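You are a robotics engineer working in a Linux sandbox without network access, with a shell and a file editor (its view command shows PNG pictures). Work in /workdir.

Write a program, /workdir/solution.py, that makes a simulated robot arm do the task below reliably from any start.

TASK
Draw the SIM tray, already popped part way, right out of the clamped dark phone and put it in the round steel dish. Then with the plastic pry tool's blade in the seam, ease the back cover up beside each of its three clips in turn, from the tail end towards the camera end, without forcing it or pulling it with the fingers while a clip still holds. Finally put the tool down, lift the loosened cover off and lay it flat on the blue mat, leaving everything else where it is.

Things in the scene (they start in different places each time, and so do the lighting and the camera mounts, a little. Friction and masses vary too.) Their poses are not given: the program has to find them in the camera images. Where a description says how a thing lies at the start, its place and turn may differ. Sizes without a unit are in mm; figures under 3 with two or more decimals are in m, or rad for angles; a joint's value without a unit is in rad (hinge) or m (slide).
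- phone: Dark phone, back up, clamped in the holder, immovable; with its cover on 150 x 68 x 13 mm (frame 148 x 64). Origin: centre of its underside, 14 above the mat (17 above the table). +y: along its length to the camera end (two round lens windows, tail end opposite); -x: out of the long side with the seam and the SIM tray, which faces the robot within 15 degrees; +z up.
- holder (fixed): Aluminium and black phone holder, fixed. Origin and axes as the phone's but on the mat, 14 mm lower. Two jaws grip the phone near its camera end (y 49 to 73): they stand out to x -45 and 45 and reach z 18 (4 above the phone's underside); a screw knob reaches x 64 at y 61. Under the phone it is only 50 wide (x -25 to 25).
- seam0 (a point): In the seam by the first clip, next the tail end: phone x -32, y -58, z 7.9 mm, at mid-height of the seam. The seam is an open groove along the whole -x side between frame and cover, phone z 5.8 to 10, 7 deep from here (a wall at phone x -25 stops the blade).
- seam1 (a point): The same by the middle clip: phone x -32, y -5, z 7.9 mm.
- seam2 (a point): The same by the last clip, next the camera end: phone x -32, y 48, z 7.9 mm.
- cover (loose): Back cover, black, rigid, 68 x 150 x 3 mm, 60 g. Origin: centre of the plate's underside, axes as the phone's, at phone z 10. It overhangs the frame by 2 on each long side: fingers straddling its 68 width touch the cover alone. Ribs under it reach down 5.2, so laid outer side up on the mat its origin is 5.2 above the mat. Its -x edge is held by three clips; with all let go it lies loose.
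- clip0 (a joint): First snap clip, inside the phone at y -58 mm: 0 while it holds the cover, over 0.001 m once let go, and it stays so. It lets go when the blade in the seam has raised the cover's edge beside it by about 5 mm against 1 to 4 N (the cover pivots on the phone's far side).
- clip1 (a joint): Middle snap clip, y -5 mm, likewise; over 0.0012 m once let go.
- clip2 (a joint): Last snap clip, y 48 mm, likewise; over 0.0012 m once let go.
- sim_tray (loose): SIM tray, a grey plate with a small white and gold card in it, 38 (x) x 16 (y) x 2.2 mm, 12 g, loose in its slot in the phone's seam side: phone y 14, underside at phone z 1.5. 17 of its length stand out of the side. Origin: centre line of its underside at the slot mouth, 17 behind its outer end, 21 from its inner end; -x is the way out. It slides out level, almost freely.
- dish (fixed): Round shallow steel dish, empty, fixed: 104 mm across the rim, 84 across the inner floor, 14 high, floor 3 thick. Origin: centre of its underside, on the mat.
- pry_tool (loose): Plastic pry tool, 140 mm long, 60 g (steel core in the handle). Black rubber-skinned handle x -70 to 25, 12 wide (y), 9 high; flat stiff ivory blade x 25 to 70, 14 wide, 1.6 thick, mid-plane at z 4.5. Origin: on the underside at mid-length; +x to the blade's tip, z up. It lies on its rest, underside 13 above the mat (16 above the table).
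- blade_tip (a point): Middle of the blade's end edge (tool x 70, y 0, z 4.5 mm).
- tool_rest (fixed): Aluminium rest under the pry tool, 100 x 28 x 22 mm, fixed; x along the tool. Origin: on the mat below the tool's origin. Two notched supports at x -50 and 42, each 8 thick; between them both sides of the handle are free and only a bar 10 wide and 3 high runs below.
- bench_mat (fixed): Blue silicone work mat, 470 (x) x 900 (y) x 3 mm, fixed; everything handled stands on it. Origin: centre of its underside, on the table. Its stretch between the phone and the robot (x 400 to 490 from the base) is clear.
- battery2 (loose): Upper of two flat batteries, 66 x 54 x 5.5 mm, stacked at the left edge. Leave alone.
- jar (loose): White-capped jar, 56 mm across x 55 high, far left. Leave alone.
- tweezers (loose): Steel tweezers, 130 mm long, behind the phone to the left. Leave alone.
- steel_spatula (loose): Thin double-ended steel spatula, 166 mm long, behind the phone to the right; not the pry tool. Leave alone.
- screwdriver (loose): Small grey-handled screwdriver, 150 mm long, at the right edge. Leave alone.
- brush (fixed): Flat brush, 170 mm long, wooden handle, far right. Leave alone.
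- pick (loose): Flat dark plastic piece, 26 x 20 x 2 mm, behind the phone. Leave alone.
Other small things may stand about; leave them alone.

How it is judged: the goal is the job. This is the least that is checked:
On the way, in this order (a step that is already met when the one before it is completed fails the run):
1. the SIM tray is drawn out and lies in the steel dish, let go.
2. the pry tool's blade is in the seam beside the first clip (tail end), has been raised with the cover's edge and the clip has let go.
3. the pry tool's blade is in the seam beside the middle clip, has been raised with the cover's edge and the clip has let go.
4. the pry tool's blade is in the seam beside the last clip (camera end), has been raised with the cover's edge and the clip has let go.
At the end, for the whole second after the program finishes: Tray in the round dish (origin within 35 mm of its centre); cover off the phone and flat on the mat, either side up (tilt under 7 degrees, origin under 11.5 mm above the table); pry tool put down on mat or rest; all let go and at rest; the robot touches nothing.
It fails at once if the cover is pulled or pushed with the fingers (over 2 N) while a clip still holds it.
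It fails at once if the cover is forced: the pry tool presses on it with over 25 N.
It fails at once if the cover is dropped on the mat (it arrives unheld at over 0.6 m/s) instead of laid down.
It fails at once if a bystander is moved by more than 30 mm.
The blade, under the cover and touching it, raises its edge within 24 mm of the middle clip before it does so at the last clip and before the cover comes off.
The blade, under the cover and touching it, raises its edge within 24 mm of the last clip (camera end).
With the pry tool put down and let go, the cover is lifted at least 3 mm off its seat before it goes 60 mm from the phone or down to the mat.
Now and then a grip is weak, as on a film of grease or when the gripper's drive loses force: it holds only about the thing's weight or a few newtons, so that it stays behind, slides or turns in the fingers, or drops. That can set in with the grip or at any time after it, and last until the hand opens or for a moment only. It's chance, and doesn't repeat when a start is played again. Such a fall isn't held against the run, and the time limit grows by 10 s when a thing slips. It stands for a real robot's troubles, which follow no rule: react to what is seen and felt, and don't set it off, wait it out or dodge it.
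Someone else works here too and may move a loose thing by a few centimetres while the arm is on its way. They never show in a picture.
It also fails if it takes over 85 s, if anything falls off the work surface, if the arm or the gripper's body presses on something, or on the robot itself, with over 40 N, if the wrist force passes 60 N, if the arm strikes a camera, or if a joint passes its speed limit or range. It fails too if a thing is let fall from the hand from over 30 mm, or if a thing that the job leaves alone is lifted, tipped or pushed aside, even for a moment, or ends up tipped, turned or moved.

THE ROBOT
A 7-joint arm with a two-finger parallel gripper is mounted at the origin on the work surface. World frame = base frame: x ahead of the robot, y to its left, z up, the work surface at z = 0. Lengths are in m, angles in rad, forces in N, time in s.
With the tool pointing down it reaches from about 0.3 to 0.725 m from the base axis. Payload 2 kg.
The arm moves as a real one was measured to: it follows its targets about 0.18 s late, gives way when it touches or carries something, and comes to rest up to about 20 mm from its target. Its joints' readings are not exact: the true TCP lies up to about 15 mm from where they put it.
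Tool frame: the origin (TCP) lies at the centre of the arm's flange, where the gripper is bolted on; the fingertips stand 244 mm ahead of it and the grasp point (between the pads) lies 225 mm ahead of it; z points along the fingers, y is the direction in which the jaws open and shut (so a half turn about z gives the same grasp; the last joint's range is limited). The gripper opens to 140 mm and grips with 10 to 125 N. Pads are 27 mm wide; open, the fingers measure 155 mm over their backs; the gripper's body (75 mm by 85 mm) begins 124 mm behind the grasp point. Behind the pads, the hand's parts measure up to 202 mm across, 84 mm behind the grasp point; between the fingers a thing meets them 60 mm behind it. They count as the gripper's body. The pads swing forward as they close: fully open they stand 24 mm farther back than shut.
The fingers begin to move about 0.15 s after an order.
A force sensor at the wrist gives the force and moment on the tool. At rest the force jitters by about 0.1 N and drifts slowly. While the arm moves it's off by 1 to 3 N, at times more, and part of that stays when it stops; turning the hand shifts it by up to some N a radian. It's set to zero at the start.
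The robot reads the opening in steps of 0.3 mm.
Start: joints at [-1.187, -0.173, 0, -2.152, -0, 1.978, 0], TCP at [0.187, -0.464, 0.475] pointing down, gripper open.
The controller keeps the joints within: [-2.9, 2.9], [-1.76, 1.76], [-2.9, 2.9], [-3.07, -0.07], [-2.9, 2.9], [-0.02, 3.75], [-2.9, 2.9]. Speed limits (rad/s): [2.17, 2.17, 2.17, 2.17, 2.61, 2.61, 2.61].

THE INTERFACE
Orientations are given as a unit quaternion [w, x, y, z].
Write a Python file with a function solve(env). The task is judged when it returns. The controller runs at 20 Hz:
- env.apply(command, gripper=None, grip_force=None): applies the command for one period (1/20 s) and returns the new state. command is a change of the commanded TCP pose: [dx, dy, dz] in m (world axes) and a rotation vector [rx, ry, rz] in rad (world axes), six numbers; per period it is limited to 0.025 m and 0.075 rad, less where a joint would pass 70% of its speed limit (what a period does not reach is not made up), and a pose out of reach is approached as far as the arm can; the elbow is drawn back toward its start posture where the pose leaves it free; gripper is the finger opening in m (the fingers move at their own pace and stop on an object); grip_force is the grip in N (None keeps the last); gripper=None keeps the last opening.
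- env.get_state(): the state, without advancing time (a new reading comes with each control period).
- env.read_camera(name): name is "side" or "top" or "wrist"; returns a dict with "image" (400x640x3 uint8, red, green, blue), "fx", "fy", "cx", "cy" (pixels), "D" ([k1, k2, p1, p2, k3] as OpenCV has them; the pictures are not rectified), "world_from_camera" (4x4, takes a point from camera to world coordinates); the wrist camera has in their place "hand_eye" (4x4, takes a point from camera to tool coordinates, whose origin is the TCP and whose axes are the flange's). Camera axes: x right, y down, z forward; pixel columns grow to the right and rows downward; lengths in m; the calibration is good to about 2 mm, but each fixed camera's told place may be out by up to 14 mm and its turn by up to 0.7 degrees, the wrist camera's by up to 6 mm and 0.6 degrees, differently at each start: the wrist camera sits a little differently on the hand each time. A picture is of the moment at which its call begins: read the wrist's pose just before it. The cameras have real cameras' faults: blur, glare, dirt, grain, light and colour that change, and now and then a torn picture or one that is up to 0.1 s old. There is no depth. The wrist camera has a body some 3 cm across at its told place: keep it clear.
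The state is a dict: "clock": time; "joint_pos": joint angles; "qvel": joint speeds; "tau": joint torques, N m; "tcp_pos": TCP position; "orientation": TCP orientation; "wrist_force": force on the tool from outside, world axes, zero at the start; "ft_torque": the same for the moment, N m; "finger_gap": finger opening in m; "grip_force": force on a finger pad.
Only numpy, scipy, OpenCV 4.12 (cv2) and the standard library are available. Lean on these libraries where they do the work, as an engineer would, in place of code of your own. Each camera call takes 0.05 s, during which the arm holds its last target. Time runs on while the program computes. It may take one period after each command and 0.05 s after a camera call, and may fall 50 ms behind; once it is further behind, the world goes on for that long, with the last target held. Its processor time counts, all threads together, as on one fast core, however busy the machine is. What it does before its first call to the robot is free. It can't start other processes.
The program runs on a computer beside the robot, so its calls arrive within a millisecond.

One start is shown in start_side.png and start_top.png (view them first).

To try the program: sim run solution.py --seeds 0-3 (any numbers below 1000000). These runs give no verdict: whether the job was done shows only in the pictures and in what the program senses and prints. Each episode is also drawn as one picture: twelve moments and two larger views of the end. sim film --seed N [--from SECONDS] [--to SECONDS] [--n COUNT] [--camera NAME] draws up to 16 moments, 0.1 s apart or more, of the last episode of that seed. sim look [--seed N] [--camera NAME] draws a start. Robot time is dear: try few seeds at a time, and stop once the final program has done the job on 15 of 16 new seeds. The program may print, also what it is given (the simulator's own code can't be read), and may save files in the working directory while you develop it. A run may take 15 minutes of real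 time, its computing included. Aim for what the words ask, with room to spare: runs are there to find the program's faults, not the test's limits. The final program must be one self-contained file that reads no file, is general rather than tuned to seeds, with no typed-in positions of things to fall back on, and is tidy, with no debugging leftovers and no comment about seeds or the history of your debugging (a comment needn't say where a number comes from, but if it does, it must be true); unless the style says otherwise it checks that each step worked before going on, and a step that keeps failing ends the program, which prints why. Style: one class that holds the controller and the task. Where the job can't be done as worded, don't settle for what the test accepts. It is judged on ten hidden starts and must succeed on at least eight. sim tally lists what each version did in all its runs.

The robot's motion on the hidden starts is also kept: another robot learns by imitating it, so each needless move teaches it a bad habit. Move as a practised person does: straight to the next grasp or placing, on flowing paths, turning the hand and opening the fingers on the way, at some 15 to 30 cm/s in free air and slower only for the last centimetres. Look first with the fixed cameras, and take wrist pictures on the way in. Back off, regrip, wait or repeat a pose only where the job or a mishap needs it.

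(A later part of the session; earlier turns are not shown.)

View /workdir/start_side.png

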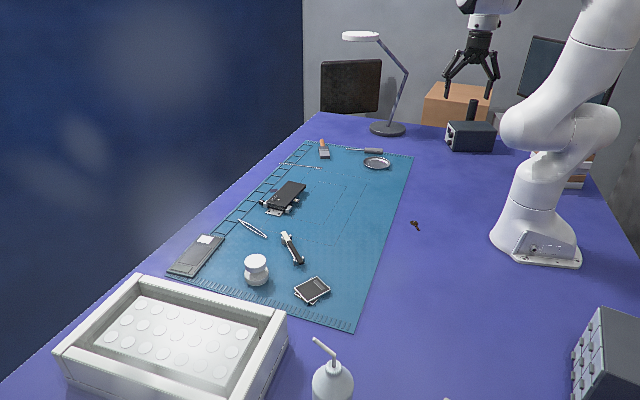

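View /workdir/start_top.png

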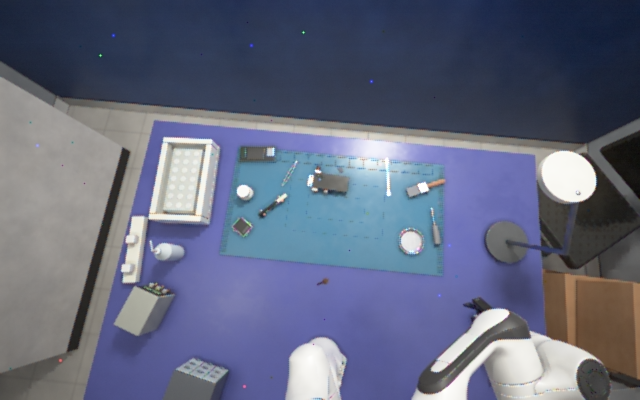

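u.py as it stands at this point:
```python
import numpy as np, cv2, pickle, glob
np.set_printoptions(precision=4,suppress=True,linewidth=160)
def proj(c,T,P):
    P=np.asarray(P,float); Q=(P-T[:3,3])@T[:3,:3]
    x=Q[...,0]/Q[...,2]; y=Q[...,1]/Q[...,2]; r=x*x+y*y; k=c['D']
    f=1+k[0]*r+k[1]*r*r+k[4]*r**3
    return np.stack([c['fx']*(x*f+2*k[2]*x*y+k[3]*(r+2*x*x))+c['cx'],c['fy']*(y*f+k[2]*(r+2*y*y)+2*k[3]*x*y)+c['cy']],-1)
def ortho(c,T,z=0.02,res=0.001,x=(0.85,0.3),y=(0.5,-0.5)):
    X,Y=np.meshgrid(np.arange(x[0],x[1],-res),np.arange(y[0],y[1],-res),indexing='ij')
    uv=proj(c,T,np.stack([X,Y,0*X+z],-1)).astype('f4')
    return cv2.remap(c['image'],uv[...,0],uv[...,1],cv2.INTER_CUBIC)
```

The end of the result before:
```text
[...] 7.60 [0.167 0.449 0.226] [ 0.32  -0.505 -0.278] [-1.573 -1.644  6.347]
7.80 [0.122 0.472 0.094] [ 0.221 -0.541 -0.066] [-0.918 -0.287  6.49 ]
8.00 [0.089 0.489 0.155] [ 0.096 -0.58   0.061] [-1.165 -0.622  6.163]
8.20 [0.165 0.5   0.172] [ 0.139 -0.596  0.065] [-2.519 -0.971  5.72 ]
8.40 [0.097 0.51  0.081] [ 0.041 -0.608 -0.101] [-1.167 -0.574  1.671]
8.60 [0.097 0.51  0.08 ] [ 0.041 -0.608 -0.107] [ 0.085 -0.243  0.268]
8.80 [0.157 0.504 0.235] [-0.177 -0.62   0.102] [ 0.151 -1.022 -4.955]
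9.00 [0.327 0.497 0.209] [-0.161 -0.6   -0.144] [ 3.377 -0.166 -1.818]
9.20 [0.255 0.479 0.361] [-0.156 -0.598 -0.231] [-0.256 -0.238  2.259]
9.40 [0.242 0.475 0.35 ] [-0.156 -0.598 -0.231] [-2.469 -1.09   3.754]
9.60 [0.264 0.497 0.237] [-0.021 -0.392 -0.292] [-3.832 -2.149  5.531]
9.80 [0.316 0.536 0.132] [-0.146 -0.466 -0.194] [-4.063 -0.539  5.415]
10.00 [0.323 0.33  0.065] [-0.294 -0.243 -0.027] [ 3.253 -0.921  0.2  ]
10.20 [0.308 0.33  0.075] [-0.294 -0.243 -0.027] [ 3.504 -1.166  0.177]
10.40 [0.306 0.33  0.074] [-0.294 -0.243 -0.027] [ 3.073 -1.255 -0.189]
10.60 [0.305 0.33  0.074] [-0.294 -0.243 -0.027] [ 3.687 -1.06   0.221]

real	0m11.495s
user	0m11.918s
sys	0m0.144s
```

```bash
cd /workdir; cat > vis.py <<'E'
from itertools import product
from types import SimpleNamespace

import cv2
import numpy as np
from scipy.spatial.transform import Rotation

MM = 1e-3


class V:
    # Plan-view patterns: patches (x0, x1, y0, y1 in mm, shade: -1 dark, 0 any, +1 light).
    PHONE_PATTERN = [(-34, 34, -75, 75, -1), (-45, -34, 49, 73, 1), (34, 45, 49, 73, 1),
                     (-25, 25, 75, 92, 1), (45, 64, 54, 68, 0)]
    TOOL_PATTERN = [(-70, 25, -6, 6, -1), (25, 70, -7, 7, 1)]
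    DISH_PATTERN = [(-x, x, -y, y, 0) for x, y in ((51, 12), (46, 25), (37, 37), (25, 46), (12, 51))]
    # Solids: boxes (x0, x1, y0, y1, z0, z1 in mm) whose joint convex outline is seen.
    PHONE_SOLID = [(-34, 34, -75, 75, 10, 13), (-32, 32, -74, 74, 0, 5.8)]
    COVER_SOLID = [(-34, 34, -75, 75, 0, 3)]
    HANDLE_SOLID = [(-70, 25, -6, 6, 2, 7), (-69.5, 24.5, -4.5, 4.5, 0, 9)]
    BLADE_SOLID = [(25, 70, -7, 7, 3.7, 5.3)]
    TIP = 0.244

    def __init__(self):
        self.hand_eye = None
        self.rectifiers = {}

    @staticmethod
    def pose(position, yaw=0.0):
        pose = np.eye(4)
        pose[:3, :3] = Rotation.from_rotvec([0, 0, yaw]).as_matrix()
        pose[:3, 3] = position
        return pose

    @staticmethod
    def nudge(step):
        """Pose for a small shift and rotation vector."""
        pose = np.eye(4)
        pose[:3, :3] = cv2.Rodrigues(np.array(step[3:6], float))[0]
        pose[:3, 3] = step[:3]
        return pose

    @staticmethod
    def place(pose, points):
        return np.asarray(points, float) @ pose[:3, :3].T + pose[:3, 3]

    @staticmethod
    def yaw_of(pose):
        return np.arctan2(pose[1, 0], pose[0, 0])

    @staticmethod
    def corners(boxes):
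        return MM * np.array([c for b in boxes for c in product(b[0:2], b[2:4], b[4:6])])

    def fingertip(self, gap):
        """How far ahead of the flange the fingertips stand: they swing on 100 mm links."""
        return self.TIP - 0.1 + np.sqrt(0.1 ** 2 - (gap / 2 - 5 * MM) ** 2)

    def tool_pose(self, state):
        pose = np.eye(4)
        pose[:3, :3] = Rotation.from_quat(state["orientation"], scalar_first=True).as_matrix()
        pose[:3, 3] = state["tcp_pos"]
        return pose

    def develop(self, name, shot, state):
        lens = np.array([[shot["fx"], 0, shot["cx"]], [0, shot["fy"], shot["cy"]], [0, 0, 1]])
        size = shot["image"].shape[1::-1]
        if name not in self.rectifiers:
            self.rectifiers[name] = cv2.initUndistortRectifyMap(
                lens, np.asarray(shot["D"], float), None, lens, size, cv2.CV_32FC1)
        view = SimpleNamespace(lens=lens, hand=self.tool_pose(state), gap=state["finger_gap"],
                               image=cv2.remap(shot["image"], *self.rectifiers[name], cv2.INTER_LINEAR),
                               clear=np.zeros(size[::-1], np.uint8))
        view.clear[4:-4, 4:-4] = 1
        if name != "wrist":
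            view.pose = np.asarray(shot["world_from_camera"])
            return view
        if self.hand_eye is None:
            self.hand_eye = self.told_hand_eye = np.array(shot["hand_eye"])
        view.pose = view.hand @ self.hand_eye
        y, z = view.gap / 2 / MM, self.fingertip(view.gap) / MM
        for side in (-1, 1):
            for boxes in ([(-15.5, 15.5, y - 1.5, y + 9.5, z - 70, z + 1)],
                          [(-16, 16, y + 1, y + 26, z - 75, z - 60), (-20, 20, 4, 24, 85, 90)],
                          [(-16, 16, y + 8, y + 50, z - 90, z - 70), (-16, 16, 24, 62, 80, 85)]):
                points = self.place(np.linalg.inv(self.hand_eye), self.corners(boxes) * [1, side, 1])
                cv2.fillConvexPoly(view.clear, cv2.convexHull(self.pixels(view, points).astype(np.int32)), 0)
        return view

    @staticmethod
    def pixels(view, points):
        """Image positions of points given in camera axes."""
        return (points @ view.lens[:2].T) / points[:, 2:]

    def plan_view(self, view, corner, size, cell):
        """Resample a picture on the level plane through `corner` (columns along x, rows along y).

        Returns per cell how unlike the blue mat it is and how much lighter than the mat around it.
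        """
        plane = np.linalg.inv(view.pose)[:3] @ np.array(
            [[cell, 0, corner[0]], [0, cell, corner[1]], [0, 0, corner[2]], [0, 0, 1]])
        warp = dict(M=view.lens @ plane, dsize=size, flags=cv2.INTER_LINEAR | cv2.WARP_INVERSE_MAP)
        plan = cv2.warpPerspective(cv2.GaussianBlur(view.image, (3, 3), 0), **warp)
        seen = cv2.warpPerspective(view.clear, **warp) > 0
        if seen.sum() < 50:
            return np.zeros(plan.shape[:2] + (2,), np.float32), seen
        plan[~seen] = np.median(plan[seen][::7], axis=0)
        coarse = cv2.resize(plan, None, fx=cell / 0.01, fy=cell / 0.01, interpolation=cv2.INTER_AREA)
        coarse = cv2.medianBlur(cv2.copyMakeBorder(coarse, 10, 10, 10, 10, cv2.BORDER_REFLECT), 21)
        both = np.float32([plan, cv2.resize(coarse[10:-10, 10:-10], size)])
        light = (both[..., 0] + both[..., 1] + both[..., 2]) / 3 + 20
        cyan = (0.75 * both[..., 1] + 0.25 * both[..., 2] - both[..., 0]) / light
        foreign = np.clip(1 - cyan[0] / np.maximum(cyan[1], 0.08), -0.3, 1)
        shade = np.clip(2 * np.log(light[0] / light[1]), -1, 1)
        return np.dstack([foreign * seen, shade * seen]).astype(np.float32), seen

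    def template(self, pattern, yaw, cell, half):
        turn = self.pose([0, 0, 0], yaw)
        layers = np.zeros((3, 2 * half + 1, 2 * half + 1), np.uint8)
        for x0, x1, y0, y1, shade in pattern:
            quad = self.place(turn, MM * np.array([[x0, y0, 0], [x1, y0, 0], [x1, y1, 0], [x0, y1, 0]]))
            quad = np.int32(16 * (quad[:, :2] / cell + half))
            for layer in {0, shade % 3}:
                cv2.fillConvexPoly(layers[layer], quad, 1, shift=4)
        width = 2 * int(round(0.009 / cell)) + 1
        ring = cv2.dilate(layers[0], cv2.getStructuringElement(cv2.MORPH_ELLIPSE, (width, width))) - layers[0]
        body, light, dark, ring = (np.float32(m) / max(m.sum(), 1) for m in (*layers, ring))
        shade = light - light.sum() * ring - dark + dark.sum() * ring
        return np.dstack([body - ring, 0.35 * shade])

    def match(self, view, pattern, centre, span, yaws, cell, allowed=None):
        """Best place of a pattern within `span` of `centre` (on its level): pose and score."""
        half = int((np.abs(np.array(pattern)[:, :4]).max() + 22) * MM / cell)
        cells = np.int32(np.broadcast_to(span, 2) / cell)
        corner = np.array(centre) - np.r_[(cells + half) * cell, 0]
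        plan, _ = self.plan_view(view, corner, tuple(int(n) for n in 2 * (cells + half) + 1), cell)
        scores = np.array([cv2.matchTemplate(plan, self.template(pattern, yaw, cell, half), cv2.TM_CCORR)
                           for yaw in yaws])
        x, y = np.meshgrid(*(centre[i] + cell * np.arange(-cells[i], cells[i] + 1) for i in (0, 1)))
        if allowed:
            scores[:, ~allowed(x, y)] = -1
        k, row, column = np.unravel_index(scores.argmax(), scores.shape)
        return self.pose([x[row, column], y[row, column], centre[2]], yaws[k]), scores.max()

    def outline(self, view, to_camera, solid, keep=None):
        """Points along a solid's outline (in its own frame), with outward image normals and edge numbers."""
        corners = self.corners(solid)
        spots = self.pixels(view, self.place(to_camera, corners))
        hull = cv2.convexHull(np.float32(spots), returnPoints=False).ravel()
        rows = []
        for edge, (a, b) in enumerate(zip(hull, np.roll(hull, -1))):
            along = spots[b] - spots[a]
            length = np.linalg.norm(along)
            if length < 8:
                continue
            normal = np.array([along[1], -along[0]]) / length
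            normal *= np.sign(normal @ (spots[a] - spots.mean(0)))
            share = np.linspace(3 / length, 1 - 3 / length, int(np.clip(length / 3, 3, 24)))[:, None]
            rows.append(np.c_[corners[a] + share * (corners[b] - corners[a]),
                              np.tile(np.r_[normal, edge], (len(share), 1))])
        rows = np.vstack(rows) if rows else np.zeros((0, 6))
        return rows[keep(rows[:, :3] / MM)] if keep else rows

    def edge_offsets(self, view, spots, normals, reach, masked=True):
        """Distance in pixels along each normal to the step from the thing's colour to its surroundings'."""
        steps = np.arange(-reach - 2, reach + 2.1, 0.5)
        tangents = normals[:, ::-1] * [1, -1]
        grid = np.float32([spots[:, None] + steps[:, None] * normals[:, None] + side * tangents[:, None]
                           for side in (-1.2, 0, 1.2)])
        profile = sum(np.float32(cv2.remap(view.image, g, None, cv2.INTER_LINEAR)) for g in grid) / 3
        clear = cv2.remap(view.clear, grid[1], None, cv2.INTER_NEAREST) > 0 if masked else np.ones(profile.shape[:2], bool)
        usable = clear[:, np.abs(steps) <= 2.5].all(1)
        if usable.sum() < 3:
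            return np.zeros(len(spots)), np.zeros(len(spots))
        contrast = np.median(profile[usable, -3] - profile[usable, 2], axis=0)
        level = profile @ (contrast / (np.linalg.norm(contrast) + 1e-6))
        slope = cv2.GaussianBlur(np.gradient(level, axis=1), (7, 1), 1.2) * clear
        peak = (slope * np.exp(-0.5 * (steps / (1.2 * reach)) ** 2))[:, 3:-3].argmax(1) + 3
        rows = np.arange(len(spots))
        peak = np.clip(peak - 1 + np.argmax([slope[rows, peak + k] for k in (-1, 0, 1)], axis=0), 1, len(steps) - 2)
        before, top, after = (slope[rows, peak + k] for k in (-1, 0, 1))
        offset = steps[peak] + 0.5 * np.clip(0.5 * (after - before) / np.maximum(2 * top - before - after, 1e-3), -1, 1)
        weight = np.clip(top / (0.6 * np.median(top[usable]) + 1), 0, 1) ** 2
        return offset, weight * usable * (top >= np.maximum(before, after))

    def fit_edges(self, parts, spread, reaches, masked=True):
        """Find the small motion that lays the solids' outlines on the edges in their pictures.

        parts: (view, camera pose of the moving frame, pose of the solid in that frame, solid, keep).
        spread: expected size of the motion's six terms. A seventh term takes up the blur that
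        makes dark things look smaller. Returns the motion and the share of the outline that agrees.
        """
        prior = 1 / np.r_[spread, 0.25] ** 2
        step, agreed = np.zeros(7), 0.0
        for reach in reaches:
            slopes, misses, weights = [], [], []
            for view, to_camera, solid, keep in parts:
                moved = to_camera @ self.nudge(step)
                rows = self.outline(view, moved, solid, keep)
                if len(rows) == 0:
                    continue
                points, normals = self.place(moved, rows[:, :3]), rows[:, 3:5]
                spots = self.pixels(view, points)
                offset, weight = self.edge_offsets(view, spots, normals, reach, masked)
                push = np.c_[normals @ view.lens[:2] - np.outer((normals * spots).sum(1), [0, 0, 1])] / points[:, 2:]
                push = push @ to_camera[:3, :3]
                grows = -1.0 if solid is not self.BLADE_SOLID else 1.0
                slopes.append(np.c_[push, np.cross(rows[:, :3], push), np.full(len(rows), grows)])
                misses.append(offset - grows * step[6])
                weights.append(weight)
            if not slopes:
                return np.eye(4), 0.0
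            slopes, misses, weights = np.vstack(slopes), np.concatenate(misses), np.concatenate(weights)
            change = np.zeros(7)
            for scale in np.geomspace(reach, max(0.12 * reach, 0.4), 6):
                trust = weights / (1 + ((misses - slopes @ change) / scale) ** 2) ** 2 / 0.7 ** 2
                change = np.linalg.solve(slopes.T @ (trust[:, None] * slopes) + np.diag(prior),
                                         slopes.T @ (trust * misses) - prior * step)
            step += change
            agreed = np.mean((np.abs(misses - slopes @ change) < 0.8) & (weights > 0.1))
        self.dbg = step, np.sqrt(np.diag(np.linalg.inv(slopes.T @ (trust[:, None] * slopes) + np.diag(prior))))
        return self.nudge(step), agreed

    def pads(self, gap):
        y, z = gap / 2 / MM, self.fingertip(gap) / MM
        return [[(-13.5, 13.5, side * y, side * (y + 7.5), z - 65, z)] for side in (-1, 1)], lambda p: p[:, 2] > z - 38

    def calibrate(self, views):
        """Correct the wrist camera's told mount so that the finger pads appear where they are."""
        centre = self.told_hand_eye[:3, 3]
        parts = []
        for view in views:
            solids, keep = self.pads(view.gap)
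            shift = np.repeat(centre / MM, 2)
            parts += [(view, np.linalg.inv(self.told_hand_eye) @ self.pose(centre), [np.array(s[0]) - shift],
                       lambda p, keep=keep: keep(p + centre / MM)) for s in solids]
        motion, agreed = self.fit_edges(parts, [3 * MM] * 3 + [0.005] * 3, (9, 6, 3, 2), masked=False)
        self.hand_eye = self.pose(centre) @ np.linalg.inv(motion) @ self.pose(-centre) @ self.told_hand_eye
        return agreed
E
cat > t1.py <<'E'
from u import *
from vis import *
import time
ims=[]
for i in range(14):
  d=pickle.load(open('d/f_%d.pkl'%i,'rb'));v=V();row=[]
  for n in ['top','side']:
    w=v.develop(n,d[n][0],d['s']);t=time.time();o=ortho(d[n][0],d[n][0]['world_from_camera'],res=.0025).copy();txt=''
    al=lambda x,y:np.hypot(x,y)<.76
    for pat,z,yaws in [(v.PHONE_PATTERN,.025,np.radians(np.arange(-18,19,6))),(v.TOOL_PATTERN,.022,np.radians(np.arange(-60,61,6))),(v.DISH_PATTERN,.012,[0])]:
      p,s=v.match(w,pat,[.55,0,z],[.22,.45],yaws,.004,al);txt+=' | %s %4.0f %.2f'%(np.round(p[:2,3]*1e3),np.degrees(v.yaw_of(p)),s)
      f=lambda P:(int((.5-P[1])/.0025),int((.85-P[0])/.0025))
      cv2.arrowedLine(o,f(p[:3,3]),f(v.place(p,[.06,0,0])),(255,0,0),1)
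    print(i,n,txt,'%.2f'%(time.time()-t));row.append(o)
  ims.append(np.hstack(row))
  ws=[v.develop('wrist',c,s) for s,c in d['w']]
  for sub in ([0],[1],[2],[0,1,2]):
    a=v.calibrate([ws[k] for k in sub]);print('    cal',sub,'%.2f'%a,np.round(v.dbg[0]*[1e3,1e3,1e3,57,57,57,1],2),'tip',np.round((v.place(v.hand_eye@np.linalg.inv(v.told_hand_eye),[0,0,.244])-[0,0,.244])*1e3,1))
cv2.imwrite('m.png',np.vstack([np.hstack(ims[i:i+2]) for i in range(0,14,2)])[...,::-1])
E
python3 t1.py
```

```text
Traceback (most recent call last):
  File "/workdir/t1.py", line 11, in <module>
    p,s=v.match(w,pat,[.55,0,z],[.22,.45],yaws,.004,al);txt+=' | %s %4.0f %.2f'%(np.round(p[:2,3]*1e3),np.degrees(v.yaw_of(p)),s)
        ~~~~~~~^^^^^^^^^^^^^^^^^^^^^^^^^^^^^^^^^^^^^^^^
  File "/workdir/vis.py", line 137, in match
    scores = np.array([cv2.matchTemplate(plan, self.template(pattern, yaw, cell, half), cv2.TM_CCORR)
                       ~~~~~~~~~~~~~~~~~^^^^^^^^^^^^^^^^^^^^^^^^^^^^^^^^^^^^^^^^^^^^^^^^^^^^^^^^^^^^^
cv2.error: OpenCV(4.12.0) /io/opencv/modules/imgproc/src/templmatch.cpp:1168: error: (-215:Assertion failed) (depth == CV_8U || depth == CV_32F) && type == _templ.type() && _img.dims() <= 2 in function 'matchTemplate'
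```

```bash
cd /workdir; sed -i 's/return np.dstack(\[body - ring, 0.35 \* shade\])/return np.float32(np.dstack([body - ring, 0.35 * shade]))/' vis.py; python3 t1.py
```

View /workdir/m.png

```text
0 top  | [ 510. -124.]  -12 0.93 | [566. 216.]  -12 0.56 | [ 558. -316.]    0 0.51 0.15
0 side  | [494. -72.]  -12 0.69 | [546. 236.]  -18 0.98 | [ 542. -284.]    0 0.76 0.14
    cal [0] 0.74 [ 2.67 -0.93 -2.24 -0.08  0.07 -0.18  0.21] tip [-3.   0.9  2.4]
    cal [1] 0.61 [ 2.53 -1.04 -1.78  0.    0.13 -0.02  0.08] tip [-3.1  1.1  2. ]
    cal [2] 0.76 [ 2.88 -1.15 -1.47  0.03  0.12  0.01  0.05] tip [-3.4  1.2  1.6]
    cal [0, 1, 2] 0.71 [ 2.51 -1.81 -1.95 -0.25  0.12 -0.1   0.29] tip [-3.   0.9  2.2]
1 top  | [666.  84.]   12 0.81 | [ 542. -192.]    6 0.76 | [546. 216.]    0 0.53 0.14
1 side  | [678.  60.]   12 0.69 | [ 550. -204.]    6 0.96 | [550. 200.]    0 0.66 0.15
    cal [0] 0.74 [ 1.33  3.51  0.3  -0.24  0.08 -0.08  0.45] tip [-1.7 -4.3 -0.1]
    cal [1] 0.74 [ 1.36  3.67 -0.09 -0.18  0.1   0.02  0.19] tip [-1.8 -4.4  0.3]
    cal [2] 0.74 [ 2.02  3.39 -0.39 -0.19  0.05 -0.02  0.05] tip [-2.2 -4.1  0.5]
    cal [0, 1, 2] 0.71 [ 1.02  3.5   0.42 -0.22  0.22 -0.01  0.34] tip [-1.9 -4.3 -0.1]
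2 top  | [582.  76.]  -12 0.92 | [582. 288.]   18 0.88 | [ 470. -300.]    0 0.68 0.15
2 side  | [582. 116.]   -6 0.69 | [578. 300.]   12 1.02 | [ 470. -280.]    0 0.65 0.14
    cal [0] 0.83 [ 2.88 -0.64  1.51  0.05  0.14  0.09  0.52] tip [-3.4  0.7 -1.3]
    cal [1] 0.71 [ 3.02 -0.65  0.95  0.03  0.08  0.01  0.28] tip [-3.3  0.7 -0.9]
    cal [2] 0.72 [ 2.83 -0.92 -0.26  0.06  0.06  0.    0.23] tip [-3.   1.1  0.3]
    cal [0, 1, 2] 0.77 [ 3.06 -0.88  1.62  0.01  0.09  0.12  0.55] tip [-3.4  0.7 -1.5]
3 top  | [562.  52.]    0 0.98 | [506. 216.]    0 0.84 | [ 406. -272.]    0 0.70 0.13
3 side  | [566.  84.]    6 0.74 | [510. 224.]   -6 1.01 | [ 410. -284.]    0 0.65 0.13
    cal [0] 0.69 [-1.05 -0.   -2.4  -0.21 -0.03 -0.19  0.49] tip [ 1.1 -0.6  2.4]
    cal [1] 0.79 [-0.71  0.17 -1.77 -0.13 -0.02 -0.13  0.43] tip [ 0.8 -0.5  1.8]
    cal [2] 0.67 [-0.56  0.19 -1.26 -0.05 -0.01  0.02  0.24] tip [ 0.6 -0.4  1.3]
    cal [0, 1, 2] 0.76 [-0.93 -0.21 -1.88 -0.23 -0.02 -0.09  0.62] tip [ 1.  -0.6  1.9]
4 top  | [542.  52.]  -12 0.96 | [ 434. -336.]   24 0.88 | [450. 264.]    0 0.75 0.13
4 side  | [546.  84.]   -6 0.73 | [ 442. -324.]   24 1.07 | [450. 264.]    0 0.90 0.14
    cal [0] 0.62 [-1.91  0.29  3.88  0.03 -0.04 -0.07  0.08] tip [ 2.  -0.1 -4. ]
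    cal [1] 0.56 [-1.69  0.43  4.7   0.06 -0.12 -0.05  0.08] tip [ 2.1 -0.1 -4.9]
    cal [2] 0.56 [-1.13 -0.24  3.22  0.   -0.1  -0.01  0.03] tip [ 1.5  0.3 -3.4]
    cal [0, 1, 2] 0.63 [-1.87  0.38  4.99  0.04 -0.05 -0.23  0.34] tip [ 2.   0.1 -5.1]
5 top  | [654.  16.]   -6 0.78 | [ 438. -336.]   30 0.76 | [526. 300.]    0 0.51 0.13
5 side  | [654.  64.]    0 0.71 | [ 442. -324.]   24 0.88 | [526. 300.]    0 0.81 0.14
    cal [0] 0.59 [-4.61 -0.82  2.81  0.1  -0.12  0.11  0.63] tip [ 5.1  1.1 -3. ]
    cal [1] 0.84 [-4.25 -0.96  3.64  0.12 -0.17  0.09  0.29] tip [ 5.   1.3 -3.9]
    cal [2] 0.67 [-4.03 -0.84  2.22  0.18 -0.14  0.08 -0.07] tip [ 4.6  1.4 -2.5]
    cal [0, 1, 2] 0.71 [-4.58 -1.47  3.21  0.16 -0.03  0.55  0.26] tip [ 4.9  1.3 -3.3]
6 top  | [478. -36.]    0 0.95 | [ 478. -296.]   36 0.77 | [418. 292.]    0 0.74 0.13
6 side  | [478.  -8.]    0 0.74 | [ 474. -296.]   36 0.93 | [422. 296.]    0 0.75 0.13
    cal [0] 0.81 [-0.83 -1.84 -3.37 -0.17  0.15 -0.23  0.57] tip [0.1 1.5 3.6]
    cal [1] 0.68 [-0.53 -1.67 -3.02 -0.05  0.06 -0.03  0.21] tip [0.3 1.5 3.1]
    cal [2] 0.69 [ 0.22 -2.02 -3.92 -0.03  0.03 -0.1   0.3 ] tip [-0.4  2.   4. ]
    cal [0, 1, 2] 0.64 [ 0.49 -2.74 -2.52 -0.38 -0.05 -0.37  0.48] tip [-0.4  1.7  2.6]
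7 top  | [562.  80.]   -6 0.99 | [ 498. -232.]  -12 0.88 | [486. 260.]    0 0.61 0.14
7 side  | [566. 120.]    0 0.63 | [ 502. -216.]  -18 0.86 | [490. 264.]    0 0.63 0.14
    cal [0] 0.96 [-0.56  1.47 -0.48 -0.23  0.04 -0.39  0.65] tip [ 0.3 -1.8  0.6]
    cal [1] 0.88 [ 0.12  1.43 -0.29 -0.17 -0.06 -0.21  0.48] tip [ 0.1 -1.8  0.3]
    cal [2] 0.65 [ 0.34  1.42  0.66 -0.06 -0.01 -0.03  0.16] tip [-0.3 -1.6 -0.6]
    cal [0, 1, 2] 0.83 [-0.26  1.68 -0.13 -0.15 -0.01 -0.34  0.63] tip [ 0.2 -1.8  0.2]
8 top  | [622. 100.]   12 0.91 | [ 534. -212.]  -18 0.82 | [510. 328.]    0 0.60 0.14
8 side  | [610. 120.]   12 0.62 | [ 530. -224.]  -24 0.93 | [506. 312.]    0 0.66 0.14
    cal [0] 0.71 [0.6  2.14 0.39 0.22 0.05 0.36 0.5 ] tip [-0.7 -1.8 -0.4]
    cal [1] 0.75 [0.57 1.82 0.88 0.07 0.05 0.17 0.38] tip [-0.7 -1.8 -0.8]
    cal [2] 0.69 [ 0.96  1.52  0.32 -0.03  0.02  0.04  0.02] tip [-1.  -1.7 -0.3]
    cal [0, 1, 2] 0.74 [0.57 1.94 0.8  0.2  0.06 0.39 0.53] tip [-0.7 -1.7 -0.8]
9 top  | [518. -96.]    6 0.90 | [502. 208.]    6 0.76 | [ 578. -248.]    0 0.58 0.13
9 side  | [498. -24.]   12 0.73 | [482. 244.]    0 0.92 | [ 566. -204.]    0 0.57 0.16
    cal [0] 0.82 [-1.28 -2.24 -0.93 -0.05  0.03 -0.11  0.48] tip [1.1 2.2 1. ]
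    cal [1] 0.75 [-1.09 -2.23 -0.25  0.03 -0.01 -0.01  0.27] tip [1.1 2.4 0.2]
    cal [2] 0.76 [-0.84 -2.12 -0.68  0.13 -0.02  0.04  0.04] tip [0.9 2.6 0.6]
    cal [0, 1, 2] 0.78 [-1.1  -2.57 -0.83 -0.08 -0.03 -0.02  0.41] tip [1.2 2.3 0.8]
10 top  | [578.  76.]  -12 0.92 | [462. 304.]    0 0.78 | [ 494. -180.]    0 0.60 0.14
10 side  | [578. 124.]   -6 0.64 | [458. 328.]    0 0.98 | [ 494. -156.]    0 0.60 0.14
    cal [0] 0.87 [ 2.15  3.55  4.11 -0.27  0.05 -0.2   0.54] tip [-2.4 -4.3 -4. ]
    cal [1] 0.85 [ 2.47  3.5   3.96 -0.23  0.01 -0.09  0.26] tip [-2.5 -4.2 -3.9]
    cal [2] 0.73 [ 2.32  3.53  2.97 -0.11  0.01  0.01  0.19] tip [-2.3 -3.9 -2.9]
    cal [0, 1, 2] 0.86 [ 2.22  3.27  4.44 -0.28  0.07 -0.08  0.46] tip [-2.5 -4.2 -4.3]
11 top  | [450. -72.]  -12 0.69 | [534. 288.]  -30 0.65 | [ 494. -328.]    0 0.72 0.14
11 side  | [486. -24.]    0 0.61 | [570. 284.]  -30 0.85 | [454. 388.]    0 0.62 0.14
    cal [0] 0.62 [ 2.91 -1.92  1.89  0.13  0.09  0.1   0.15] tip [-3.2  2.3 -1.8]
    cal [1] 0.68 [ 3.48 -1.62  4.02  0.18  0.1   0.11  0.32] tip [-3.8  2.2 -4. ]
    cal [2] 0.75 [ 3.45 -2.18  2.57  0.12  0.04 -0.13  0.41] tip [-3.6  2.8 -2.6]
    cal [0, 1, 2] 0.70 [ 3.76 -1.75  4.14  0.28  0.03  0.24  0.73] tip [-3.8  2.5 -4.2]
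12 top  | [618.  60.]   -6 0.91 | [514. 228.]  -12 0.72 | [ 470. -308.]    0 0.58 0.13
12 side  | [ 494. -372.]   18 0.52 | [522. 224.]  -12 0.82 | [462. 388.]    0 0.51 0.13
    cal [0] 0.76 [-2.97  0.81 -3.09 -0.15  0.04 -0.13  0.63] tip [ 2.8 -1.2  3.2]
    cal [1] 0.72 [-3.66  0.91 -5.05 -0.1  -0.05  0.13  0.47] tip [ 3.9 -1.5  5. ]
    cal [2] 0.73 [-1.99  0.42 -2.1  -0.08 -0.03  0.04 -0.03] tip [ 2.1 -0.8  2.1]
    cal [0, 1, 2] 0.62 [-2.37  0.68 -2.29 -0.02  0.01  0.01  0.13] tip [ 2.3 -0.8  2.3]
13 top  | [670.  36.]   -6 0.85 | [530. 192.]    0 0.85 | [ 558. -192.]    0 0.48 0.14
13 side  | [650.  48.]    0 0.71 | [510. 180.]   -6 1.04 | [430. 388.]    0 0.54 0.14
    cal [0] 0.84 [-1.08 -2.84 -2.14  0.02  0.01 -0.07  0.53] tip [1.  3.  2.1]
    cal [1] 0.74 [-0.66 -2.85 -1.38  0.04 -0.04 -0.13  0.32] tip [0.8 3.2 1.3]
    cal [2] 0.73 [-0.72 -2.93 -1.15  0.1  -0.03  0.03  0.04] tip [0.8 3.3 1.1]
    cal [0, 1, 2] 0.75 [-0.9  -3.08 -2.19 -0.02 -0.06 -0.02  0.47] tip [1.1 3.  2.1]
```

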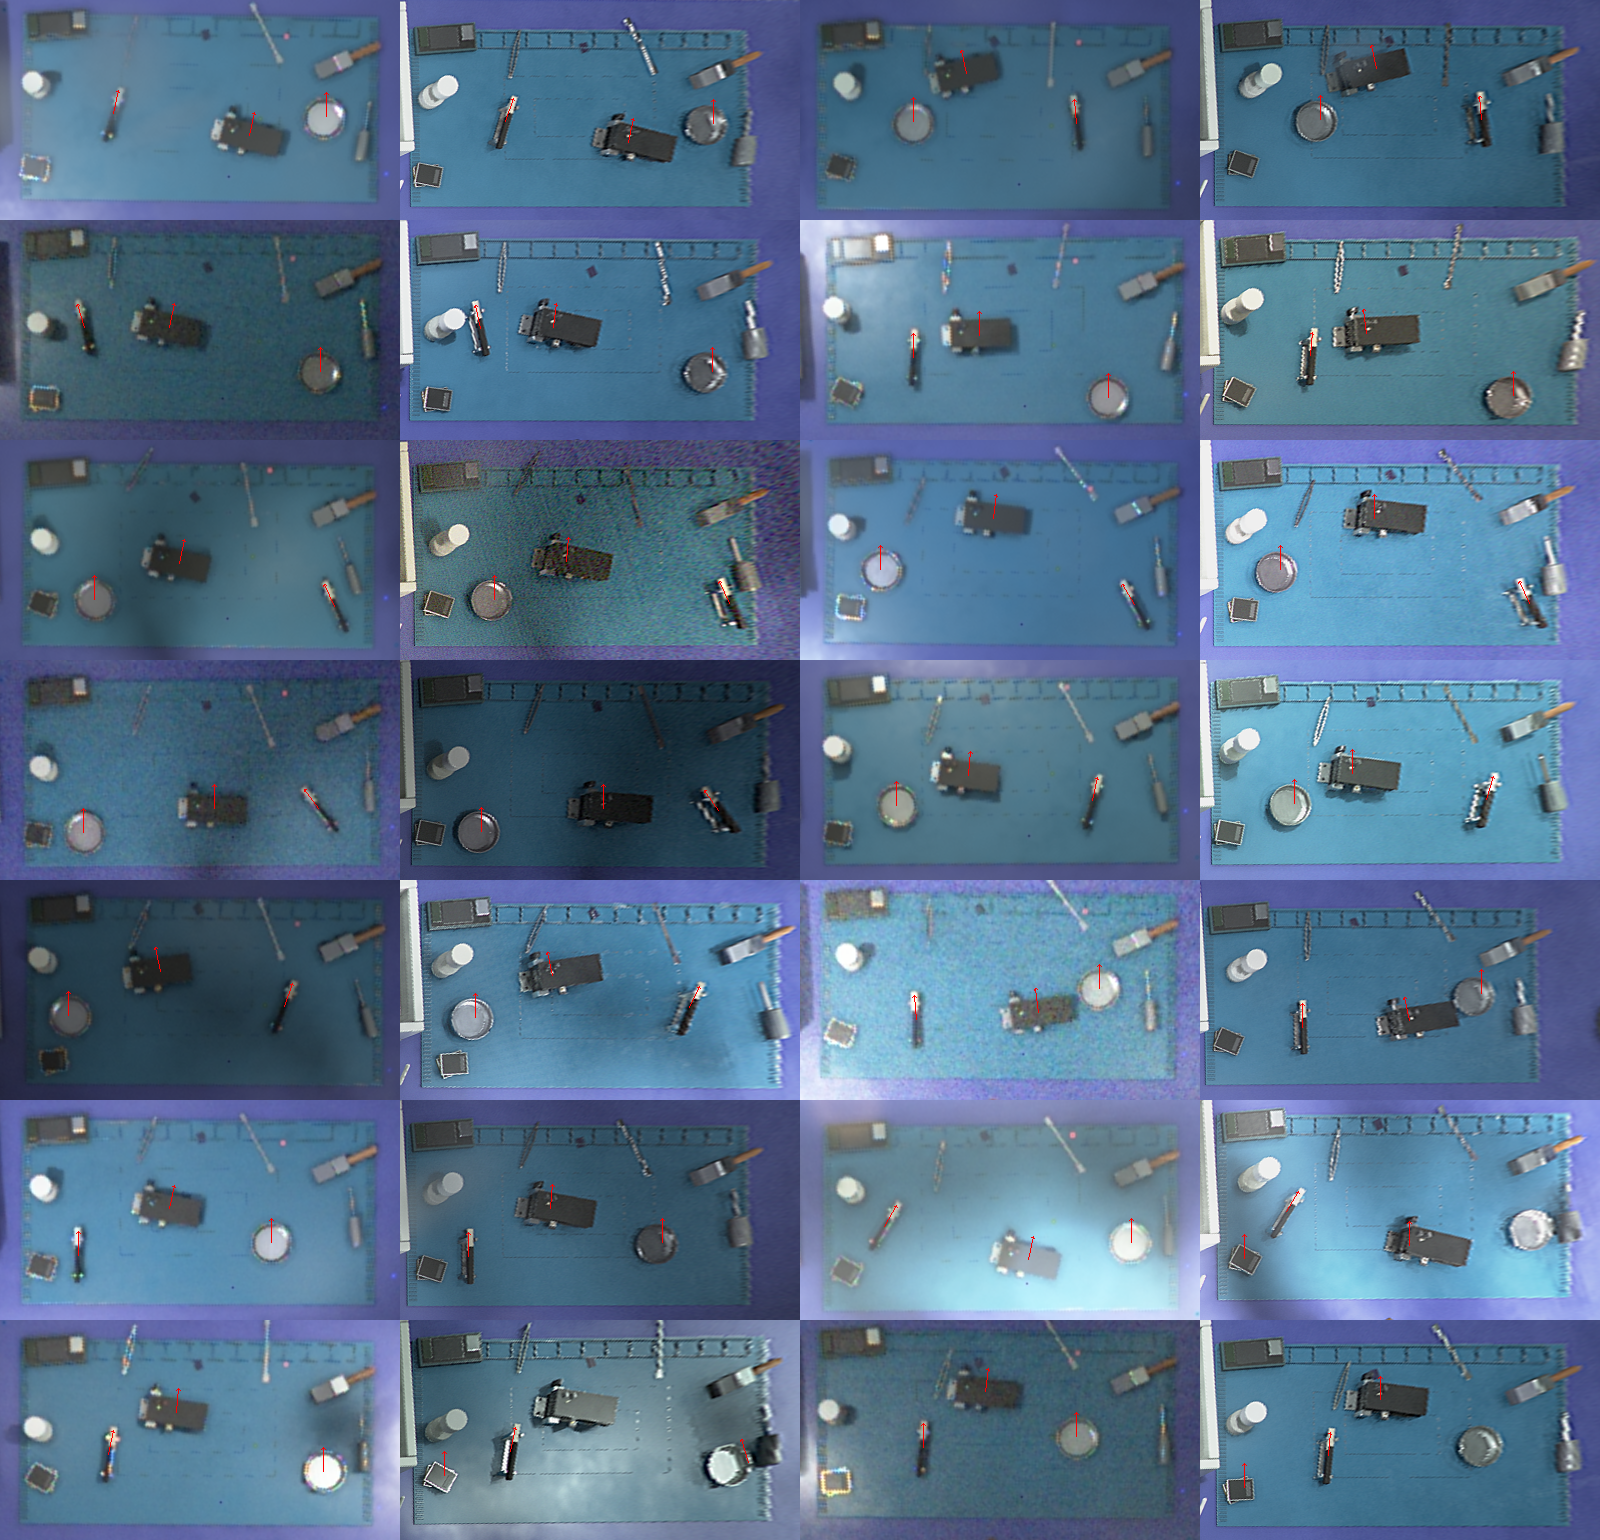

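```bash
cd /workdir; cat >> u.py <<'E'
def draw(v,w,pose,solids,col=(255,0,0),S=2,img=None):
    if img is None:
        img=w.image.copy(); img[w.clear==0]=img[w.clear==0]*.75+np.array([60,0,0])
        img=cv2.resize(img,None,fx=S,fy=S,interpolation=cv2.INTER_CUBIC)
    tc=np.linalg.inv(w.pose)@pose
    for s in solids:
        r=v.outline(w,tc,s)
        for p in v.pixels(w,v.place(tc,r[:,:3])): cv2.circle(img,tuple(np.int32((p+.5)*S*16-8)),12,col,-1,cv2.LINE_AA,4)
    return img
E
cat > t2.py <<'E'
from u import *
from vis import *
import time
log,pics=pickle.load(open('d/p1.pkl','rb'));v=V()
W={p[0]:v.develop('wrist',p[2],p[1]) for p in pics}
for s in (['start'],['turned'],['tool high'],['tool low'],['dish'],['start','turned','tool high','dish']):
    a=v.calibrate([W[k] for k in s]);print('cal',s,'%.2f'%a,np.round(v.dbg[0]*[1e3,1e3,1e3,57,57,57,1],2),np.round(v.dbg[1]*[1e3,1e3,1e3,57,57,57,1],2))
W={p[0]:v.develop('wrist',p[2],p[1]) for p in pics};ims=[]
for n,w in W.items():
    if n=='start':continue
    t=time.time()
    if 'tool' in n:
        p,s=v.match(w,v.TOOL_PATTERN,[.566,.216,.022],.05,np.radians(np.arange(-30,7,3)),.002);p[2,3]=.016
        sol=[(v.HANDLE_SOLID,lambda p:p[:,0]<15),(v.BLADE_SOLID,lambda p:(p[:,0]>50))]
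    else:
        p,s=v.match(w,v.PHONE_PATTERN,[.51,-.124,.028],.035,np.radians(np.arange(-18,-5,3)),.003);p[2,3]=.017;sol=[(v.PHONE_SOLID,None)]
    t1=time.time()
    m,a=v.fit_edges([(w,np.linalg.inv(w.pose)@p,s_,k) for s_,k in sol],[.005,.005,.008,.01,.01,.05],(8,4,2,2));p2=p@m
    print(n,np.round(p[:3,3]*1e3),'%.2f %.2f'%(s,a),np.round(p2[:3,3]*1e3,1),np.round(Rotation.from_matrix(p2[:3,:3]).as_euler('xyz',True),2),'b%.2f'%v.dbg[0][6],np.round(v.dbg[1]*[1e3,1e3,1e3,57,57,57,1],2),'%.3f %.3f'%(t1-t,time.time()-t1))
    im=draw(v,w,p2,[s for s,k in sol]);ims.append(draw(v,w,w.hand,v.pads(w.gap)[0],(255,255,0),img=im))
cv2.imwrite('m.png',np.vstack([np.hstack([ims[a][200:,150:1000],ims[b][200:,150:1000]]) for a,b in [(0,1),(2,5),(8,9)]])[...,::-1])
E
python3 t2.py
```

View /workdir/m.png

```text
cal ['start'] 0.69 [ 2.73 -0.9  -2.27 -0.07  0.05 -0.19  0.19] [0.81 0.99 0.57 0.22 0.25 0.14 0.17]
cal ['turned'] 0.60 [ 2.95 -1.48 -0.27 -0.16  0.02 -0.31  0.32] [0.9  0.93 0.79 0.21 0.25 0.19 0.17]
cal ['tool high'] 0.97 [ 2.84 -1.15 -0.43  0.02  0.07  0.01  0.3 ] [0.98 0.85 1.04 0.21 0.26 0.22 0.12]
cal ['tool low'] 0.75 [ 3.02 -1.13 -0.71 -0.    0.07 -0.1   0.27] [0.99 0.88 1.08 0.22 0.26 0.24 0.14]
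cal ['dish'] 0.52 [ 3.64 -1.46  1.01 -0.08  0.07  0.03  0.3 ] [1.21 1.01 2.18 0.25 0.26 0.26 0.17]
cal ['start', 'turned', 'tool high', 'dish'] 0.67 [ 2.44 -2.14 -0.81 -0.3   0.15 -0.11  0.49] [0.71 0.73 0.51 0.17 0.2  0.12 0.09]
high [ 495. -133.   17.] 0.75 0.58 [ 496.4 -135.3   16.1] [ -0.06   0.06 -13.99] b0.10 [0.55 0.22 1.39 0.56 0.55 0.26 0.22] 0.013 0.008
mid [ 495. -133.   17.] 0.39 0.27 [ 497.6 -133.2   14.7] [ -0.09   0.25 -13.77] b0.13 [0.71 0.56 1.48 0.56 0.53 0.34 0.23] 0.012 0.009
low [ 495. -130.   17.] 0.24 0.15 [ 497.7 -132.5   14.3] [  0.01   0.07 -13.18] b0.05 [1.5  1.51 2.6  0.57 0.56 0.62 0.24] 0.012 0.008
shut [ 477. -127.   17.] 0.14 0.15 [ 480.5 -126.6   16.9] [ 0.04 -0.01 -8.98] b0.01 [0.69 0.43 1.1  0.57 0.57 0.62 0.25] 0.012 0.010
a [ 492. -130.   17.] 0.14 0.20 [ 498.2 -132.6   15. ] [  0.05   0.   -13.84] b0.04 [0.6  0.43 1.22 0.57 0.57 0.3  0.25] 0.012 0.009
turned [ 498. -136.   17.] 1.09 0.75 [ 497.2 -134.2   14.2] [ -0.21  -0.17 -14.14] b-0.07 [0.19 0.21 0.99 0.52 0.49 0.17 0.23] 0.012 0.008
dish [ 495. -139.   17.] 0.80 0.56 [ 493.6 -133.8    9.8] [ -0.2   -0.26 -14.87] b0.04 [0.26 0.61 1.3  0.54 0.45 0.22 0.24] 0.012 0.008
tool high [558. 206.  16.] 1.22 0.89 [556.1 206.8  16.9] [  0.01  -0.01 -17.17] b0.12 [0.41 0.18 1.33 0.57 0.57 0.18 0.15] 0.037 0.012
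tool low [556. 208.  16.] 1.12 0.80 [555.5 208.5  16.2] [ -0.02  -0.02 -16.88] b0.15 [0.31 0.14 0.96 0.57 0.56 0.13 0.14] 0.039 0.011
tool shut [556. 208.  16.] 0.77 0.46 [555.4 208.   12.8] [ -0.02  -0.01 -17.19] b0.09 [0.41 0.62 6.36 0.57 0.57 0.4  0.21] 0.038 0.010
```

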